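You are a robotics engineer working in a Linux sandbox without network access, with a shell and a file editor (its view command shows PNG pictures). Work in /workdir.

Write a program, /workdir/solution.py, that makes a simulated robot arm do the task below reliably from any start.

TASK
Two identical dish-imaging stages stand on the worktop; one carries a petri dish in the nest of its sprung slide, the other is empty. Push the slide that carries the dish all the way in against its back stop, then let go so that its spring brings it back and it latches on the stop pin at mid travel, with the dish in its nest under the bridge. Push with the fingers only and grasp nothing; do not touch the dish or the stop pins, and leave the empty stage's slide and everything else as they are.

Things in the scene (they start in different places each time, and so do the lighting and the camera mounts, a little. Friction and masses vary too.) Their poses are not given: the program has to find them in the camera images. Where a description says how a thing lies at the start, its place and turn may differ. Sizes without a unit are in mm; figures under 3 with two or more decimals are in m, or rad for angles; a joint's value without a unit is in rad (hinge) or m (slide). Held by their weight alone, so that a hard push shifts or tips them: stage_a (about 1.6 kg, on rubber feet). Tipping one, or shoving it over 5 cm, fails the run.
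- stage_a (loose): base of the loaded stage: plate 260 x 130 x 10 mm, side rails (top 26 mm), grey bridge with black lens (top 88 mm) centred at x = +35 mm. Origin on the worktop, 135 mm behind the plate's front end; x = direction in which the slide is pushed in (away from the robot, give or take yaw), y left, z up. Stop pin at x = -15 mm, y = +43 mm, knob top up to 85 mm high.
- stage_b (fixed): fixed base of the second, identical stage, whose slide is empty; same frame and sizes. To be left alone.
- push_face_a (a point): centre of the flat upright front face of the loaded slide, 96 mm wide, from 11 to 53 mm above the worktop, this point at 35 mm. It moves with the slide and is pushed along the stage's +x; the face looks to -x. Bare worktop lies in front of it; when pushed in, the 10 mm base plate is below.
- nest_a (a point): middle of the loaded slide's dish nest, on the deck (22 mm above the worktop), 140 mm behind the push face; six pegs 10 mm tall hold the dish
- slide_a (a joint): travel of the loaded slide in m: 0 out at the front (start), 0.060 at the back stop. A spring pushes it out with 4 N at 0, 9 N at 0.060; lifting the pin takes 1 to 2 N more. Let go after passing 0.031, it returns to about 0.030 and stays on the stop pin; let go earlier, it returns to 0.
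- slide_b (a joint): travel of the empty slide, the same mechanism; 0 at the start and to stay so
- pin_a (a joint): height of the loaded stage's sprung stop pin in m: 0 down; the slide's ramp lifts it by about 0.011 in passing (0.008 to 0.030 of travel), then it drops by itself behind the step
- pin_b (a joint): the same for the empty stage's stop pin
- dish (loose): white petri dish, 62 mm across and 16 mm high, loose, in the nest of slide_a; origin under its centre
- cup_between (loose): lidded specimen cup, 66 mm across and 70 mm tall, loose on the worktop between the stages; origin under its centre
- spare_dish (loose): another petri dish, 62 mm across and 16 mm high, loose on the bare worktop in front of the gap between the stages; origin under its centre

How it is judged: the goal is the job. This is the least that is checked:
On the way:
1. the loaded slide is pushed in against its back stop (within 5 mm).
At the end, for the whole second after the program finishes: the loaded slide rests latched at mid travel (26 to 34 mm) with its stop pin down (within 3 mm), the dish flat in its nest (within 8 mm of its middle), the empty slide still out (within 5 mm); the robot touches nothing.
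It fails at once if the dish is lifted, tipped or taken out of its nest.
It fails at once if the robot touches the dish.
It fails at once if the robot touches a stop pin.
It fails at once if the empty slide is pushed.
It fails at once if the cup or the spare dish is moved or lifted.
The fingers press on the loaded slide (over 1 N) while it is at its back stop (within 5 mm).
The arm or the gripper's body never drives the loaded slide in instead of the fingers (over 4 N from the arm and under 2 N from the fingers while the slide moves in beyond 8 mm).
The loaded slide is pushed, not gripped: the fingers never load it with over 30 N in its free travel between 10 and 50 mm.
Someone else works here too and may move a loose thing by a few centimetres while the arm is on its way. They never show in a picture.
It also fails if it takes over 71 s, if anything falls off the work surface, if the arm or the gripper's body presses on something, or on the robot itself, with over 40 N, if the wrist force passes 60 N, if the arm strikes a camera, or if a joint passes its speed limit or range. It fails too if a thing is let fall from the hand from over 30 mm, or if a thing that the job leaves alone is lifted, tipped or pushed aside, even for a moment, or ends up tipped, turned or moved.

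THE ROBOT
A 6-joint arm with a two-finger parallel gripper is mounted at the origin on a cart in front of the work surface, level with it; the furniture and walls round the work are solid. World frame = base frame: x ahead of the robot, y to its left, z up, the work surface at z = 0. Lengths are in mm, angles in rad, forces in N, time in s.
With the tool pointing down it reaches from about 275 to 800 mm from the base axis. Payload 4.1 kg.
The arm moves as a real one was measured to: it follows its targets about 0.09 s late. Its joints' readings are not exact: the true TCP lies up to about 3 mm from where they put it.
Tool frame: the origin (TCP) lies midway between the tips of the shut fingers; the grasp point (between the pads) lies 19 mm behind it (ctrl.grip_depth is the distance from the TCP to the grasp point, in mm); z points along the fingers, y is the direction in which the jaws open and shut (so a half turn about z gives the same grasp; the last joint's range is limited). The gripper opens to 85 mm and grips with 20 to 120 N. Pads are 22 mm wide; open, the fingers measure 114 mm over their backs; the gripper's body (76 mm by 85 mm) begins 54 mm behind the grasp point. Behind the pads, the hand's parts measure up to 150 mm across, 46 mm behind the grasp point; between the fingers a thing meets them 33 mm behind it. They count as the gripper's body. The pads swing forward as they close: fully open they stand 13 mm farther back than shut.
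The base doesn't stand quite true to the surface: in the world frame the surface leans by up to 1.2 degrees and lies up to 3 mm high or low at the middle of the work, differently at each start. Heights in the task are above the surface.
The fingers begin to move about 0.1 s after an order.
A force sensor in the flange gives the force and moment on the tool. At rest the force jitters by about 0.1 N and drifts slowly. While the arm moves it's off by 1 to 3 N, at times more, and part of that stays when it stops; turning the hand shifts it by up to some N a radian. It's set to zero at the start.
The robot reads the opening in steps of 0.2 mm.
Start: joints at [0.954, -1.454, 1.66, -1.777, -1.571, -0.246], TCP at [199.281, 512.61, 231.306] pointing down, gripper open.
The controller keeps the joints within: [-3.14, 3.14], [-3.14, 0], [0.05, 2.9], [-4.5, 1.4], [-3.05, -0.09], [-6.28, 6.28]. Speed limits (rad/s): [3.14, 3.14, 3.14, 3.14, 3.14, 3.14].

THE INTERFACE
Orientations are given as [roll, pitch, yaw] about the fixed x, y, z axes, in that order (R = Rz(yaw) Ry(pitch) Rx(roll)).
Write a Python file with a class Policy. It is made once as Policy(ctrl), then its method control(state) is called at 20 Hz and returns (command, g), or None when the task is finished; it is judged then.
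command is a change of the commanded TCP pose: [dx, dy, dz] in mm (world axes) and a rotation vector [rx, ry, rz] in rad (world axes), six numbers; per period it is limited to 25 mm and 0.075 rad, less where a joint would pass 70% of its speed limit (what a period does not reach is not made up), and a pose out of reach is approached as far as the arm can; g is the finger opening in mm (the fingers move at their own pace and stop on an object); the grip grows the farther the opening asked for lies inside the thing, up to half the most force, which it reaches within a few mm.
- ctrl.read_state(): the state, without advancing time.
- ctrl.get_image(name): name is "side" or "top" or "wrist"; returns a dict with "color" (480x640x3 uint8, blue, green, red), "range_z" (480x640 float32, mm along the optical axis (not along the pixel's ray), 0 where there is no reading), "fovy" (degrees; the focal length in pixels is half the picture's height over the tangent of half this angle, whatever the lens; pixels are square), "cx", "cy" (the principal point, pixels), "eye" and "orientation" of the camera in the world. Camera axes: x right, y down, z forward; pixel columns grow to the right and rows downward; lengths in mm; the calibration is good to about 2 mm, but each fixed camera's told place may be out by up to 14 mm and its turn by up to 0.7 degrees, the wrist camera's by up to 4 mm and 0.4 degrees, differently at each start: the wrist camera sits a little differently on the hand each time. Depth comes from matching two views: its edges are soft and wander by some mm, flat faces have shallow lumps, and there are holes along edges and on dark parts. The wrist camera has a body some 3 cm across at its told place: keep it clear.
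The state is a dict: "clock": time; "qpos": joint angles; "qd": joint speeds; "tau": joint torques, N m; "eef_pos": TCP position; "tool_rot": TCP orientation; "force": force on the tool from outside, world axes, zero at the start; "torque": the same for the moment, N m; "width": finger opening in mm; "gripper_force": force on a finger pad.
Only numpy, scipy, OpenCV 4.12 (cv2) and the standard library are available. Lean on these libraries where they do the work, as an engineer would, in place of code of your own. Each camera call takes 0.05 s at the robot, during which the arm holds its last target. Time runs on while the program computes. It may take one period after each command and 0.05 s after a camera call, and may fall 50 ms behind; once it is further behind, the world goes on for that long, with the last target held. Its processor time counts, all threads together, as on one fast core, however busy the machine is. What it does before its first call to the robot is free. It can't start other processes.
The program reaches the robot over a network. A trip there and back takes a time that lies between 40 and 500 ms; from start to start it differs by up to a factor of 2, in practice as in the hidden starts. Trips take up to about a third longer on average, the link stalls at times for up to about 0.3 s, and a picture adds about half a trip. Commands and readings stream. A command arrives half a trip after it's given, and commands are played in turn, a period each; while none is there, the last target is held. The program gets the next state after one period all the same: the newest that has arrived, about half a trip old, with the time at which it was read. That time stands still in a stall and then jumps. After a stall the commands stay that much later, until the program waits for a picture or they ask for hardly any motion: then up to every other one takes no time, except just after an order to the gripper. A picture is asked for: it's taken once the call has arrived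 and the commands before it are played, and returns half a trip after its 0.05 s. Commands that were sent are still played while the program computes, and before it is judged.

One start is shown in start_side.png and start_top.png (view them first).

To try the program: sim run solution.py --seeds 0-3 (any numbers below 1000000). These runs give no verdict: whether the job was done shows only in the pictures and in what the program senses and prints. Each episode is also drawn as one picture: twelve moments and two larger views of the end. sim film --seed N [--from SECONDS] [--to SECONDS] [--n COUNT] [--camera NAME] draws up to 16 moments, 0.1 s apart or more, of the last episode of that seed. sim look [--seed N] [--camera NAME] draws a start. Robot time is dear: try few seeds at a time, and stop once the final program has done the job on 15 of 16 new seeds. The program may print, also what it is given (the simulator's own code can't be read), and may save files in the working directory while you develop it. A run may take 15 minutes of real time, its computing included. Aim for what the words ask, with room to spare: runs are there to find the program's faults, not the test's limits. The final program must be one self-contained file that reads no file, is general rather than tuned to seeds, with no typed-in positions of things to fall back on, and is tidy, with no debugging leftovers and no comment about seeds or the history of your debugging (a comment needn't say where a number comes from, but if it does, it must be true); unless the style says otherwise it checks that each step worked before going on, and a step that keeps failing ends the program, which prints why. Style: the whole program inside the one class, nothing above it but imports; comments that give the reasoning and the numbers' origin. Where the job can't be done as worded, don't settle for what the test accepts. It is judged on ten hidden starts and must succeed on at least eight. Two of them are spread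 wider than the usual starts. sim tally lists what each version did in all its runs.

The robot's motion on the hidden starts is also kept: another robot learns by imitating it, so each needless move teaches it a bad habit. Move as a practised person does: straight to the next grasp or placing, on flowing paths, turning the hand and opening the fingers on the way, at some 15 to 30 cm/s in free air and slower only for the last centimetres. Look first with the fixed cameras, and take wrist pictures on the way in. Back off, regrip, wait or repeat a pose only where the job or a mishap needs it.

View /workdir/start_side.png

View /workdir/start_top.png

```bash
cd /workdir; ls -la; sim --help; sim run --help; sim look --help; sim film --help; nproc; python3 -c "import matplotlib; print('mpl')"
```

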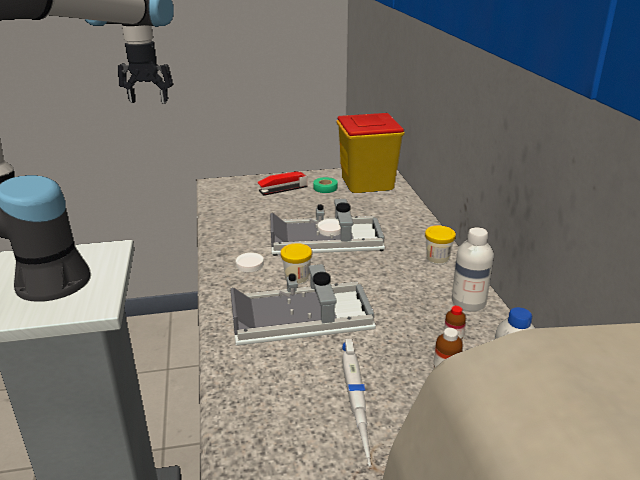

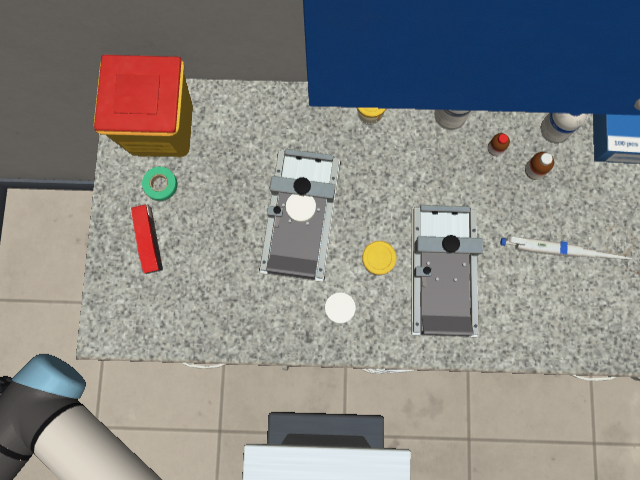

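```text
total 856
drwxr-xr-x  3 agent agent   4096 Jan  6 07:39 .
drwxr-xr-x 23 root  root    4096 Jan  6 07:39 ..
drwxr-xr-x  2 agent agent   4096 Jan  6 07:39 pics
-rw-r--r--  1 agent agent 421064 Jan  1  1970 start_side.png
-rw-r--r--  1 agent agent 441011 Jan  1  1970 start_top.png
usage: sim [-h] {run,look,film,tally} ...

positional arguments:
  {run,look,film,tally}

options:
  -h, --help            show this help message and exit
usage: sim run [-h] [--seeds SEEDS] [--film] program

positional arguments:
  program

options:
  -h, --help     show this help message and exit
  --seeds SEEDS
  --film
usage: sim look [-h] [--seed SEED] [--camera CAMERA]

options:
  -h, --help       show this help message and exit
  --seed SEED
  --camera CAMERA
usage: sim film [-h] [--seed SEED] [--from START] [--to STOP] [--n N]
                [--camera CAMERA]

options:
  -h, --help       show this help message and exit
  --seed SEED
  --from START
  --to STOP
  --n N
  --camera CAMERA
4
Traceback (most recent call last):
  File "<string>", line 1, in <module>
    import matplotlib; print('mpl')
    ^^^^^^^^^^^^^^^^^
ModuleNotFoundError: No module named 'matplotlib'
```

```bash
cd /workdir; for s in 1 2 3 4 5 6; do sim look --seed $s --camera top; done; sim look --seed 1 --camera wrist; sim look --seed 1; ls pics
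cat > cap.py <<'E'
import numpy as np, pickle, time, os
class Policy:
    def __init__(s, ctrl):
        s.c=ctrl
    def control(s, st):
        d={n:s.c.get_image(n) for n in ('top','side','wrist')}
        d['st']=st
        i=0
        while os.path.exists(f'/workdir/data/c{i}.pkl'): i+=1
        pickle.dump(d,open(f'/workdir/data/c{i}.pkl','wb'))
        print(i,st, s.c.grip_depth, [a for a in dir(s.c) if a[0]!='_'])
        for n in ('top','side','wrist'): print(n,{k:v for k,v in d[n].items() if k not in('color','range_z')})
        print(s.c.read_state()['clock'])
        return None
E
mkdir -p data; sim run cap.py --seeds 0
```

```text
picture: /workdir/pics/look_1.png
picture: /workdir/pics/look_2.png
picture: /workdir/pics/look_3.png
picture: /workdir/pics/look_4.png
picture: /workdir/pics/look_5.png
picture: /workdir/pics/look_6.png
picture: /workdir/pics/look_7.png
picture: /workdir/pics/look_8.png
look_1.png
look_2.png
look_3.png
look_4.png
look_5.png
look_6.png
look_7.png
look_8.png
seed 0: ran (2.94 s)
  peaks (forces smoothed over 0.04 s; joint_speed as a share of its limit): {'wrist_N': 0.03, 'joint_speed': 0.0}
  printed:
    0 {'clock': 0.0, 'qpos': array([ 0.95388 , -1.453512,  1.660032, -1.777296, -1.5708  , -0.246132]), 'qd': array([ 6.97962756e-04, -3.96180764e-04, -1.95610291e-03, -6.34000743e-04,
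           -2.00950288e-03, -1.30900650e-05]), 'tau': array([-5.25251931e-02, -2.82604075e+01, -2.26116572e+01, -2.50323708e+00,
           -1.53568896e-02,  2.06598603e-03]), 'eef_pos': array([199.28335652, 512.59480776, 231.29665076]), 'tool_rot': array([-3.14159126e+00,  2.06091810e-05,  1.20001200e+00]), 'force': array([0., 0., 0.]), 'torque': array([-7.81701398e-05, -1.09987884e-03,  6.65328149e-04]), 'gripper_force': 0.0, 'width': 85.34} 18.700000000000003 ['MotionError', 'get_image', 'grip_depth', 'read_state']
    top {'fovy': 39.50763405138865, 'cx': 320.5390515299494, 'cy': 235.26060481583548, 'eye': array([ 295.30832423,   10.04408161, 1346.8294437 ]), 'orientation': array([-2.93802646,  0.01067929, -1.58096702])}
    side {'fovy': 44.178661493666844, 'cx': 312.2288397649737, 'cy': 227.62059534672184, 'eye': array([  364.2412533 , -1144.32542021,   670.25430146]), 'orientation': array([-2.05947017,  0.02909021, -0.16462937])}
    wrist {'fovy': 66.61764308704124, 'cx': 319.8979157868734, 'cy': 238.06967579312334, 'eye': array([238.39650292, 579.53862928, 373.80049103]), 'orientation': array([ 2.83778848e+00,  1.24874983e-04, -3.70383611e-01])}
    1.45
1 run
```

```bash
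cd /workdir; python3 -c "
import cv2,numpy as np
im=[cv2.imread(f'pics/look_{i}.png') for i in range(1,9)]
print([i.shape for i in im])
cv2.imwrite('m.png',np.vstack([np.hstack(im[:3]),np.hstack(im[3:6]),np.hstack(im[6:8]+[im[7]*0])]))"
```

View /workdir/m.png

```text
[(480, 640, 3), (480, 640, 3), (480, 640, 3), (480, 640, 3), (480, 640, 3), (480, 640, 3), (480, 640, 3), (480, 640, 3)]
```

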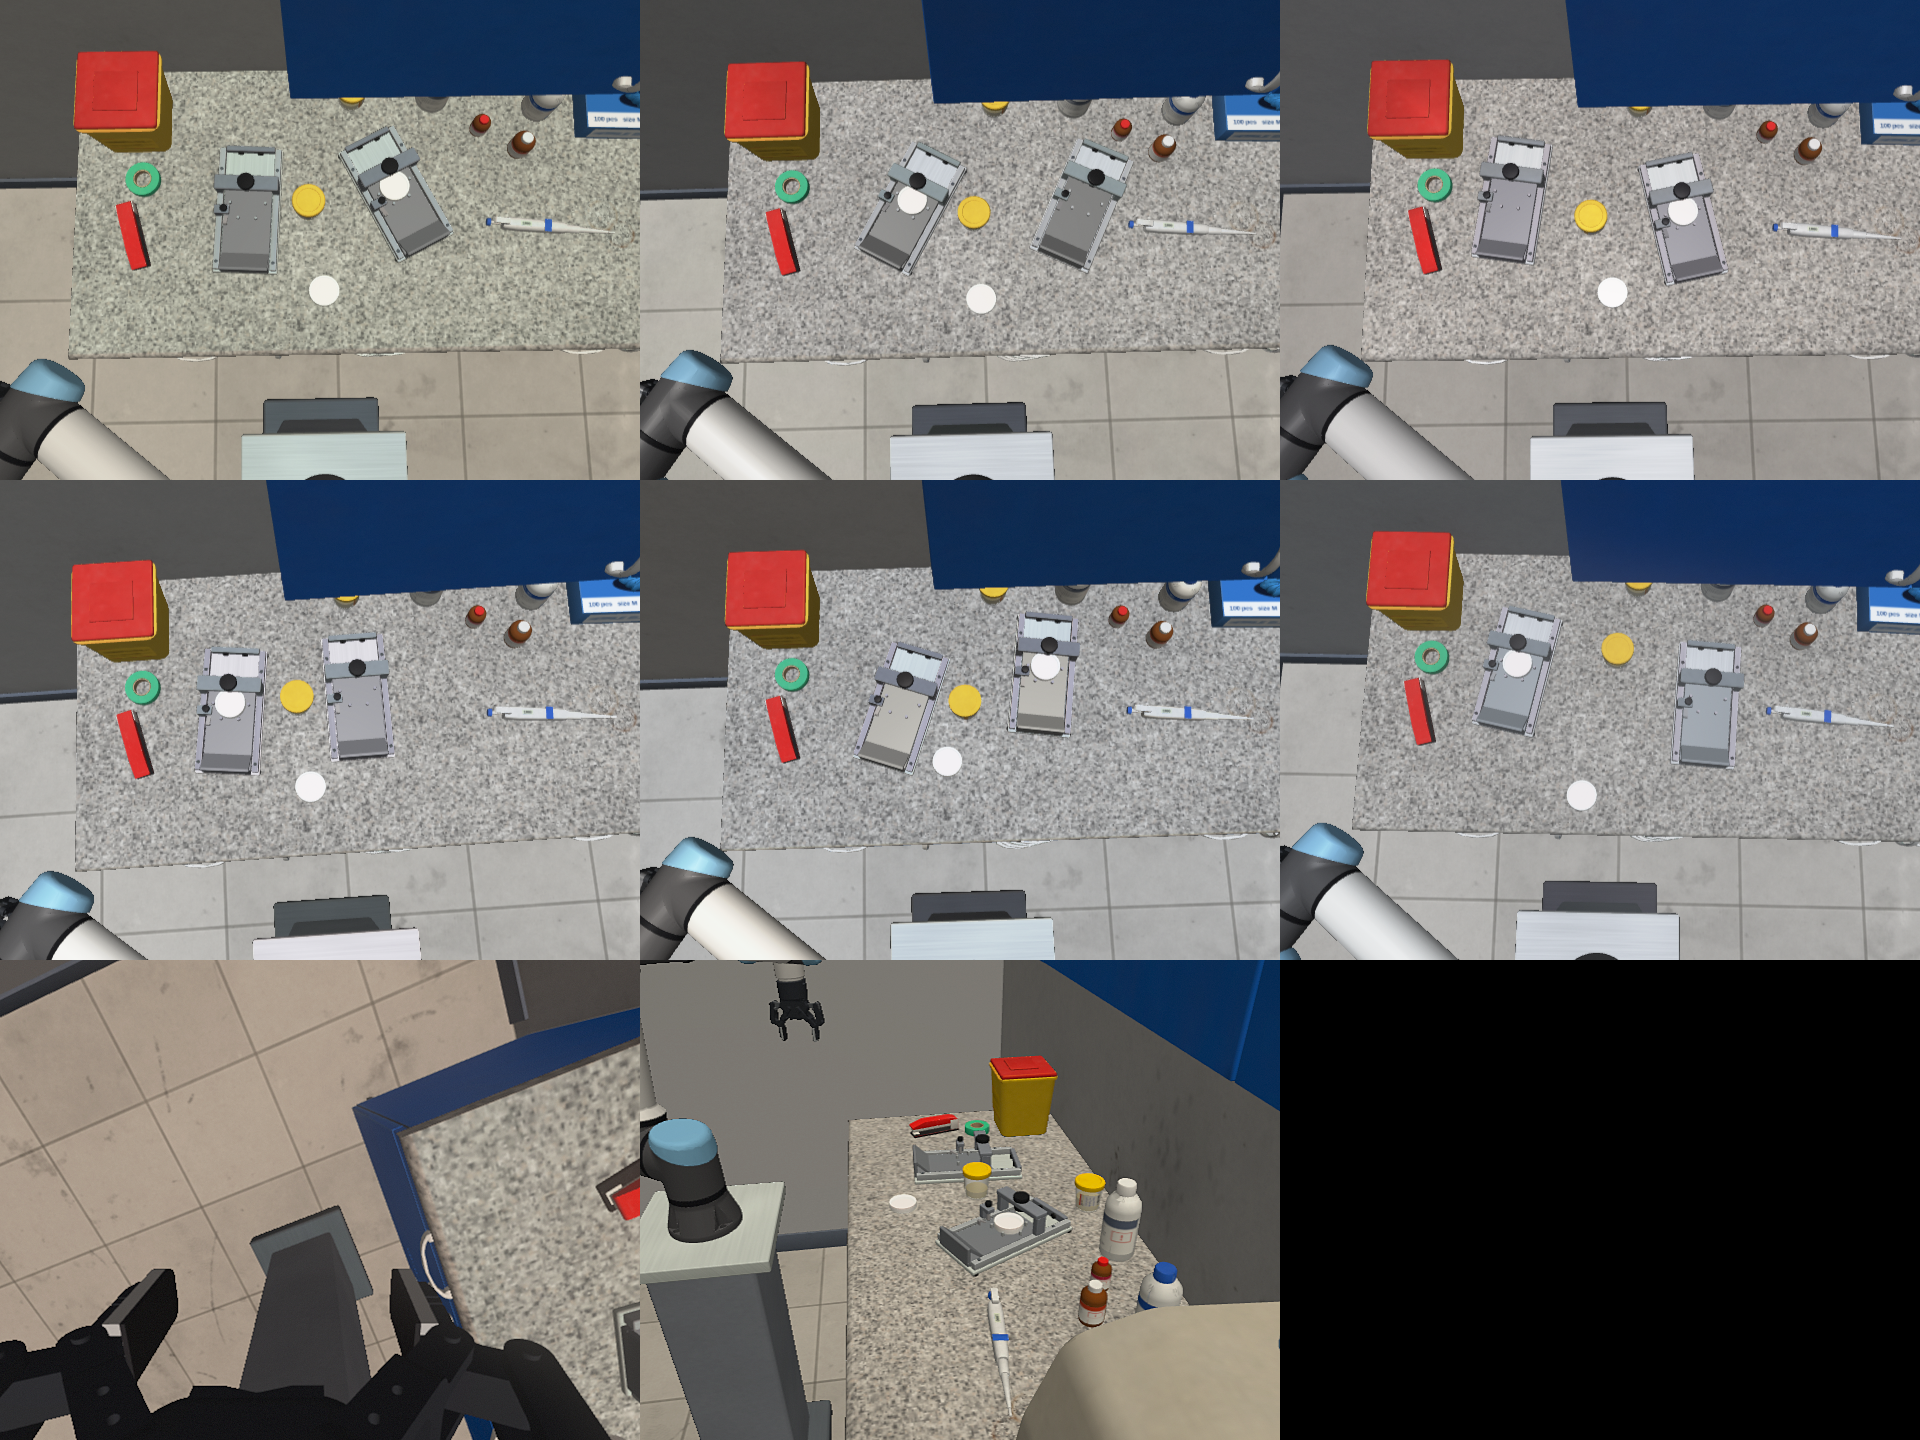

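```bash
cd /workdir; sim run cap.py --seeds 1-5 | grep -E "seed|^    [0-9.]+$"
cat > u.py <<'E'
import numpy as np, cv2, pickle
from scipy.spatial.transform import Rotation as R
def cloud(im):
    f=240/np.tan(np.radians(im['fovy'])/2)
    v,u=np.mgrid[:480,:640]; z=im['range_z']
    p=np.stack([(u-im['cx'])/f*z,(v-im['cy'])/f*z,z],-1)
    return p@R.from_euler('xyz',im['orientation']).as_matrix().T+im['eye'], z>0
def hm(P,ok,lo=-10,hi=100):
    c=cv2.applyColorMap(np.clip((P[...,2]-lo)/(hi-lo)*255,0,255).astype(np.uint8),cv2.COLORMAP_TURBO); c[~ok]=0; return c
E
python3 -c "
from u import *
rows=[]
for i in (0,1):
    d=pickle.load(open(f'data/c{i}.pkl','rb'));im=d['top'];P,ok=cloud(im)
    rows.append(np.hstack([cv2.resize(x[110:350,200:520],None,fx=3,fy=3,interpolation=cv2.INTER_NEAREST) for x in (im['color'],hm(P,ok))]))
cv2.imwrite('m.png',np.vstack(rows))"
```

View /workdir/m.png

```text
seed 1: ran (3.13 s)
    1.6333
seed 2: ran (3.81 s)
    2.2583
seed 3: ran (3.02 s)
    1.55
seed 4: ran (3.86 s)
    2.3083
seed 5: ran (3.11 s)
    1.625
```

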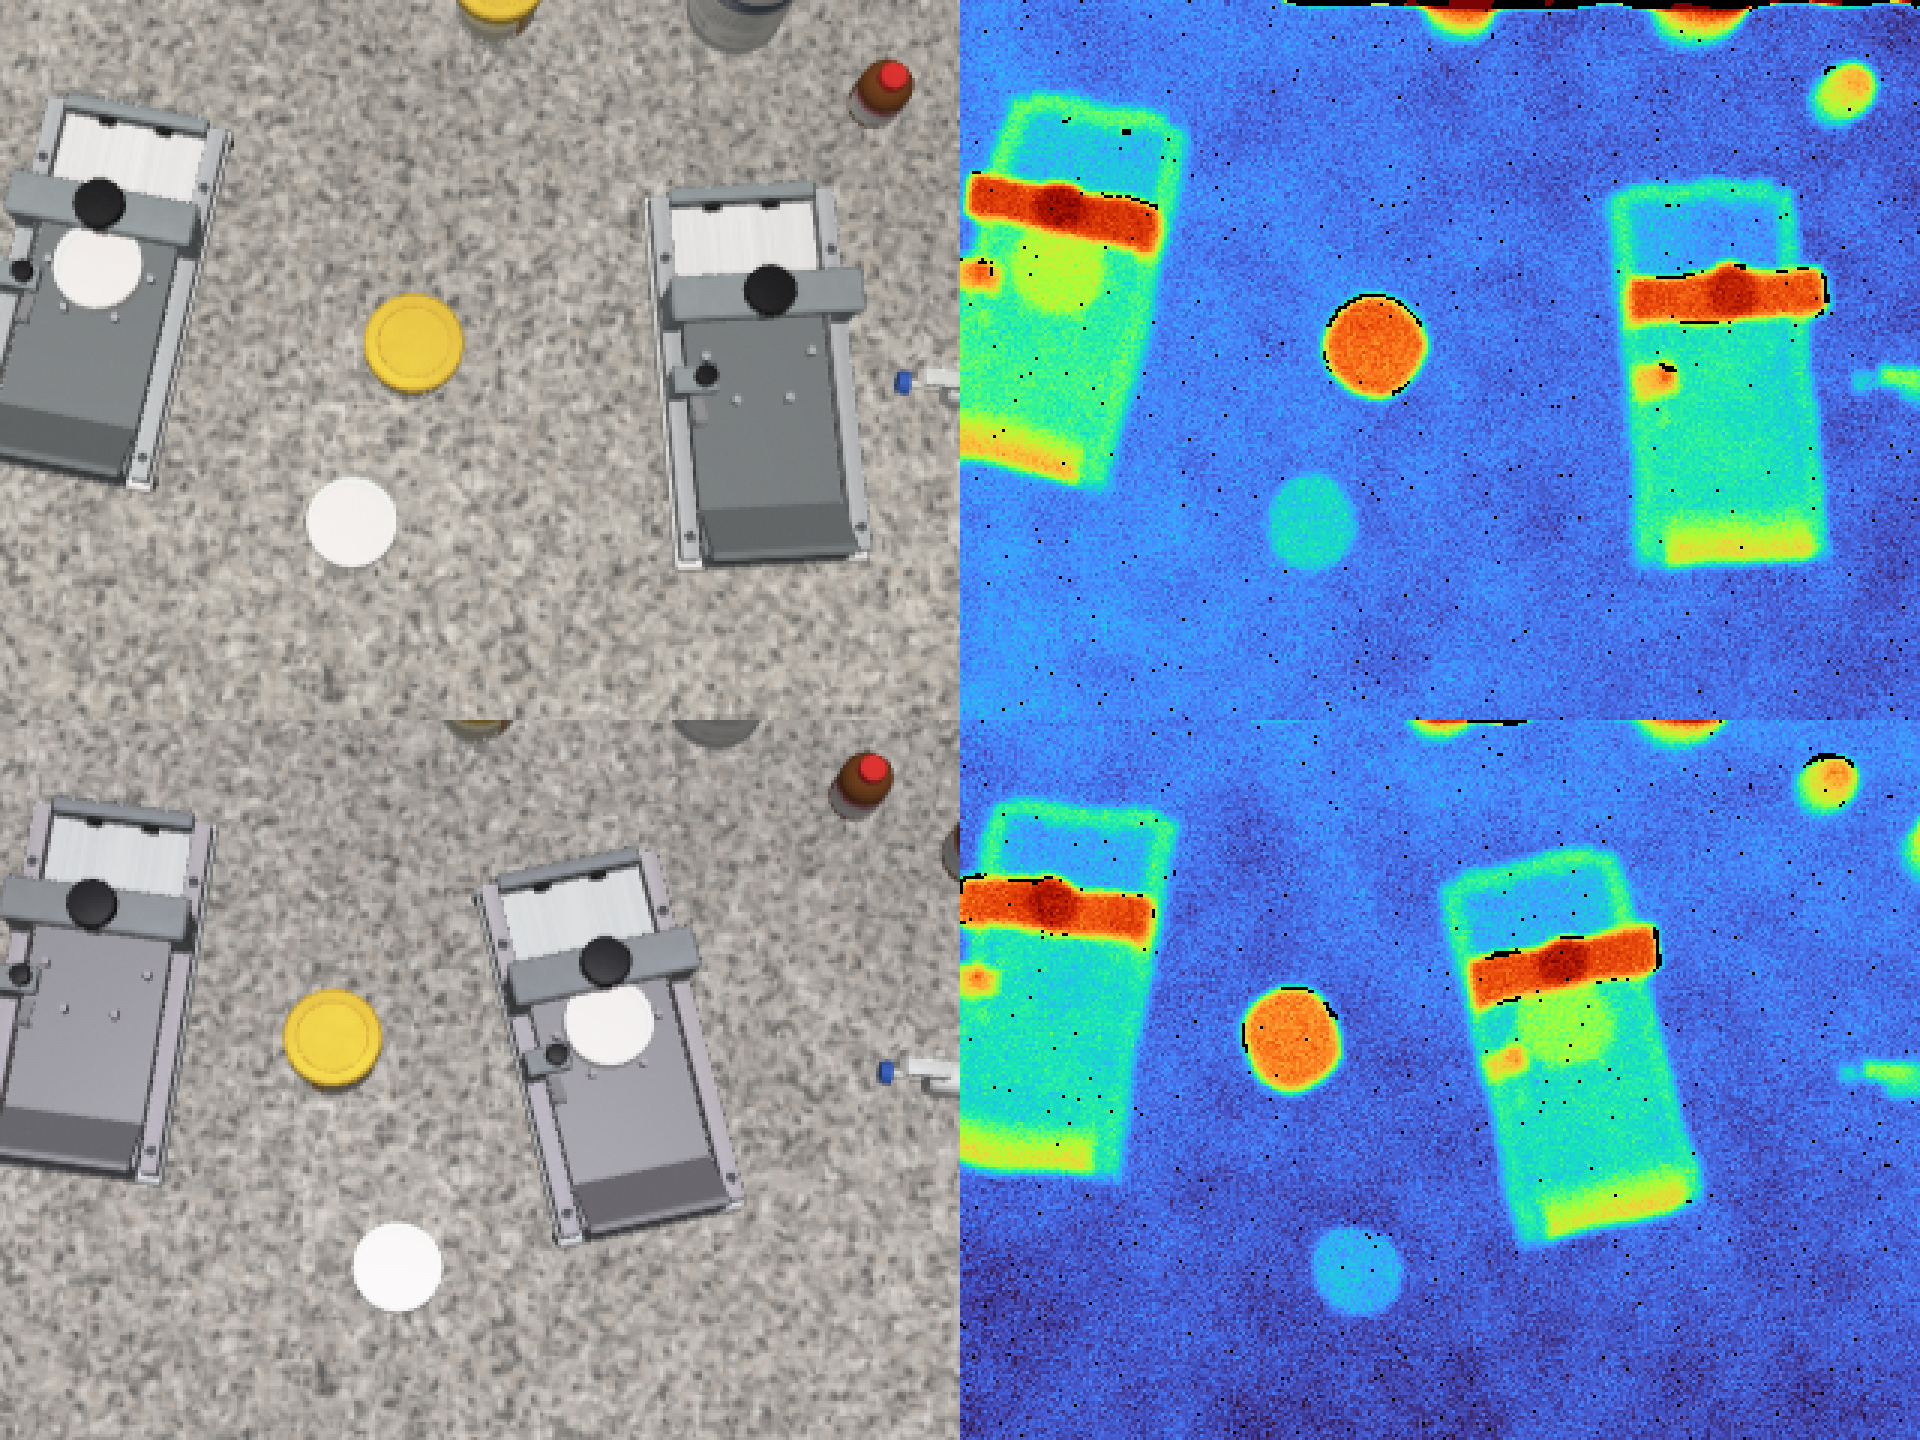

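```bash
cd /workdir; cat > meas.py <<'E'
from u import *
from scipy import ndimage as ni
allp=[]
for i in range(6):
    d=pickle.load(open(f'data/c{i}.pkl','rb'));im=d['top'];P,ok=cloud(im)
    p=P[ok]; p=p[(p[:,0]>300)&(p[:,0]<900)&(abs(p[:,1])<500)]
    q=p[abs(p[:,2])<30]; A=np.c_[q[:,:2],np.ones(len(q))]; m=np.ones(len(q),bool)
    for t in (10,6,4,4):
        c=np.linalg.lstsq(A[m],q[m,2],rcond=None)[0]; m=abs(A@c-q[:,2])<t
    H=P[...,2]-P[...,:2]@c[:2]-c[2]
    print(i,c,c@[600,0,1],np.std((A@c-q[:,2])[m]))
    lab,n=ni.label(ni.binary_closing(ok&(H>62)&(H<100)))
    for k in range(1,n+1):
        b=P[(lab==k)&ok]
        if len(b)<400: continue
        (x,y),(w,h),a=cv2.minAreaRect(b[:,:2].astype(np.float32))
        if not(115<max(w,h)<145 and min(w,h)<55):continue
        ev=np.linalg.eigh(np.cov(b[:,:2].T))[1][:,0]; ev*=np.sign(ev[0])
        o=b[:,:2].mean(0)-35*ev; print('  ',o,np.degrees(np.arctan2(ev[1],ev[0])),w,h)
        L=np.c_[(P[ok][:,:2]-o)@np.array([[ev[0],-ev[1]],[ev[1],ev[0]]]),H[ok]]
        allp.append(L[(abs(L[:,0])<160)&(abs(L[:,1])<90)])
L=np.vstack(allp)
np.set_printoptions(linewidth=250,precision=0,suppress=True)
def prof(sel,ax,r): print([(int(x),int(np.median(L[sel&(abs(L[:,ax]-x)<1.5),2]))) for x in r])
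prof(abs(L[:,1]+20)<10,0,range(-147,140,3));prof(abs(L[:,0]+70)<20,1,range(-78,79,3));prof(abs(L[:,0]-35)<8,1,range(-78,79,3));prof(abs(L[:,0]+15)<5,1,range(0,79,3));prof(abs(L[:,0]+129)<3,1,range(-78,79,3))
E
python3 meas.py
```

```text
0 [-2.39701833e-03  1.19385688e-02  8.22665635e+00] 6.788445352199846 2.0667519055999644
   [634.40355334 195.11834696] -12.79849084973697 127.55998229980469 33.480201721191406
   [ 572.43465367 -242.42001803] 2.2762735578101316 37.35382843017578 125.4226303100586
1 [ 1.86444790e-02 -2.09107388e-03 -7.01319930e+00] 4.173488130342224 2.0770920060423843
   [628.54836626 184.57295471] -7.663051006601183 128.428466796875 36.111907958984375
   [ 585.18893263 -162.61164443] 11.040583571069552 32.77033996582031 123.90708923339844
2 [-0.01803689  0.00806239  3.04431877] -7.777814889406416 2.073811139250669
   [ 615.96120797 -132.16541831] 25.87456065376444 34.7950325012207 126.0076904296875
   [587.28502776 162.34564417] -3.218650032319488 123.14945983886719 35.04644775390625
3 [0.00796511 0.01785516 3.0444056 ] 7.82347279855357 2.0687623443895613
   [ 616.64403849 -244.93793007] -25.875483428096576 119.26699829101562 35.023582458496094
   [622.10129437 108.69631376] -30.145196322697977 126.3807373046875 34.58821487426758
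4 [-1.41580222e-02 -7.31079672e-04 -9.74076175e-01] -9.468889481796252 2.0514892307518693
   [605.95409319 -73.40583327] 1.446648878555752 34.0487060546875 121.34603881835938
   [593.80787295 182.11902348] -7.630629274881439 125.16083526611328 33.89552307128906
5 [ 1.02122884e-03  1.69164362e-02 -6.58903600e+00] -5.976298697187682 2.0800425496459374
   [ 644.88343705 -173.57037656] -8.982046526779436 125.0383529663086 38.014278411865234
   [585.95503116 120.74486026] -18.281364620409104 121.75981903076172 37.80070877075195
[(-147, 0), (-144, 0), (-141, 0), (-138, 1), (-135, 11), (-132, 38), (-129, 51), (-126, 51), (-123, 49), (-120, 45), (-117, 43), (-114, 39), (-111, 37), (-108, 34), (-105, 31), (-102, 28), (-99, 25), (-96, 23), (-93, 21), (-90, 22), (-87, 21), (-84, 21), (-81, 22), (-78, 22), (-75, 22), (-72, 22), (-69, 22), (-66, 22), (-63, 22), (-60, 23), (-57, 22), (-54, 22), (-51, 22), (-48, 658), (-45, 713), (-42, 23), (-39, 22), (-36, 21), (-33, 22), (-30, 605), (-27, 676), (-24, 687), (-21, 694), (-18, 708), (-15, 24), (-12, 24), (-9, 657), (-6, 734), (-3, 759), (0, 684), (3, 587), (6, 27), (9, 27), (12, 26), (15, 26), (18, 26), (21, 27), (24, 57), (27, 62), (30, 619), (33, 730), (36, 87), (39, 78), (42, 77), (45, 75), (48, 71), (51, 65), (54, 59), (57, 50), (60, 42), (63, 33), (66, 29), (69, 19), (72, 15), (75, 12), (78, 11), (81, 10), (84, 10), (87, 10), (90, 10), (93, 10), (96, 9), (99, 9), (102, 9), (105, 9), (108, 11), (111, 14), (114, 20), (117, 24), (120, 25), (123, 23), (126, 20), (129, 15), (132, 11), (135, 6), (138, 2)]
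[(-78, 6), (-75, 4), (-72, 2), (-69, 2), (-66, 3), (-63, 8), (-60, 18), (-57, 23), (-54, 25), (-51, 23), (-48, 23), (-45, 22), (-42, 22), (-39, 22), (-36, 22), (-33, 22), (-30, 22), (-27, 22), (-24, 22), (-21, 22), (-18, 22), (-15, 22), (-12, 22), (-9, 21), (-6, 22), (-3, 22), (0, 22), (3, 22), (6, 22), (9, 23), (12, 24), (15, 24), (18, 25), (21, 25), (24, 26), (27, 26), (30, 26), (33, 26), (36, 27), (39, 26), (42, 27), (45, 26), (48, 27), (51, 27), (54, 28), (57, 28), (60, 27), (63, 28), (66, 598), (69, 599), (72, 604), (75, 635), (78, 663)]
[(-78, 606), (-75, 609), (-72, 607), (-69, 609), (-66, 602), (-63, 73), (-60, 73), (-57, 75), (-54, 609), (-51, 595), (-48, 604), (-45, 604), (-42, 600), (-39, 622), (-36, 621), (-33, 639), (-30, 640), (-27, 654), (-24, 666), (-21, 671), (-18, 670), (-15, 658), (-12, 668), (-9, 661), (-6, 664), (-3, 669), (0, 668), (3, 666), (6, 663), (9, 664), (12, 661), (15, 671), (18, 658), (21, 670), (24, 669), (27, 665), (30, 665), (33, 664), (36, 664), (39, 671), (42, 667), (45, 670), (48, 669), (51, 662), (54, 677), (57, 657), (60, 652), (63, 687), (66, 692), (69, 694), (72, 696), (75, 695), (78, 689)]
[(0, 699), (3, 683), (6, 671), (9, 666), (12, 657), (15, 587), (18, 33), (21, 28), (24, 24), (27, 25), (30, 25), (33, 27), (36, 42), (39, 49), (42, 59), (45, 62), (48, 61), (51, 58), (54, 55), (57, 51), (60, 43), (63, 31), (66, 7), (69, 2), (72, 0), (75, 1), (78, 1)]
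[(-78, 0), (-75, 0), (-72, 2), (-69, 2), (-66, 2), (-63, 7), (-60, 11), (-57, 13), (-54, 15), (-51, 19), (-48, 23), (-45, 30), (-42, 40), (-39, 48), (-36, 49), (-33, 50), (-30, 50), (-27, 50), (-24, 50), (-21, 50), (-18, 50), (-15, 50), (-12, 50), (-9, 50), (-6, 49), (-3, 49), (0, 50), (3, 49), (6, 48), (9, 49), (12, 48), (15, 49), (18, 48), (21, 48), (24, 49), (27, 47), (30, 49), (33, 49), (36, 49), (39, 49), (42, 48), (45, 40), (48, 25), (51, 23), (54, 19), (57, 17), (60, 12), (63, 9), (66, 3), (69, 0), (72, 0), (75, 0), (78, -1)]
```

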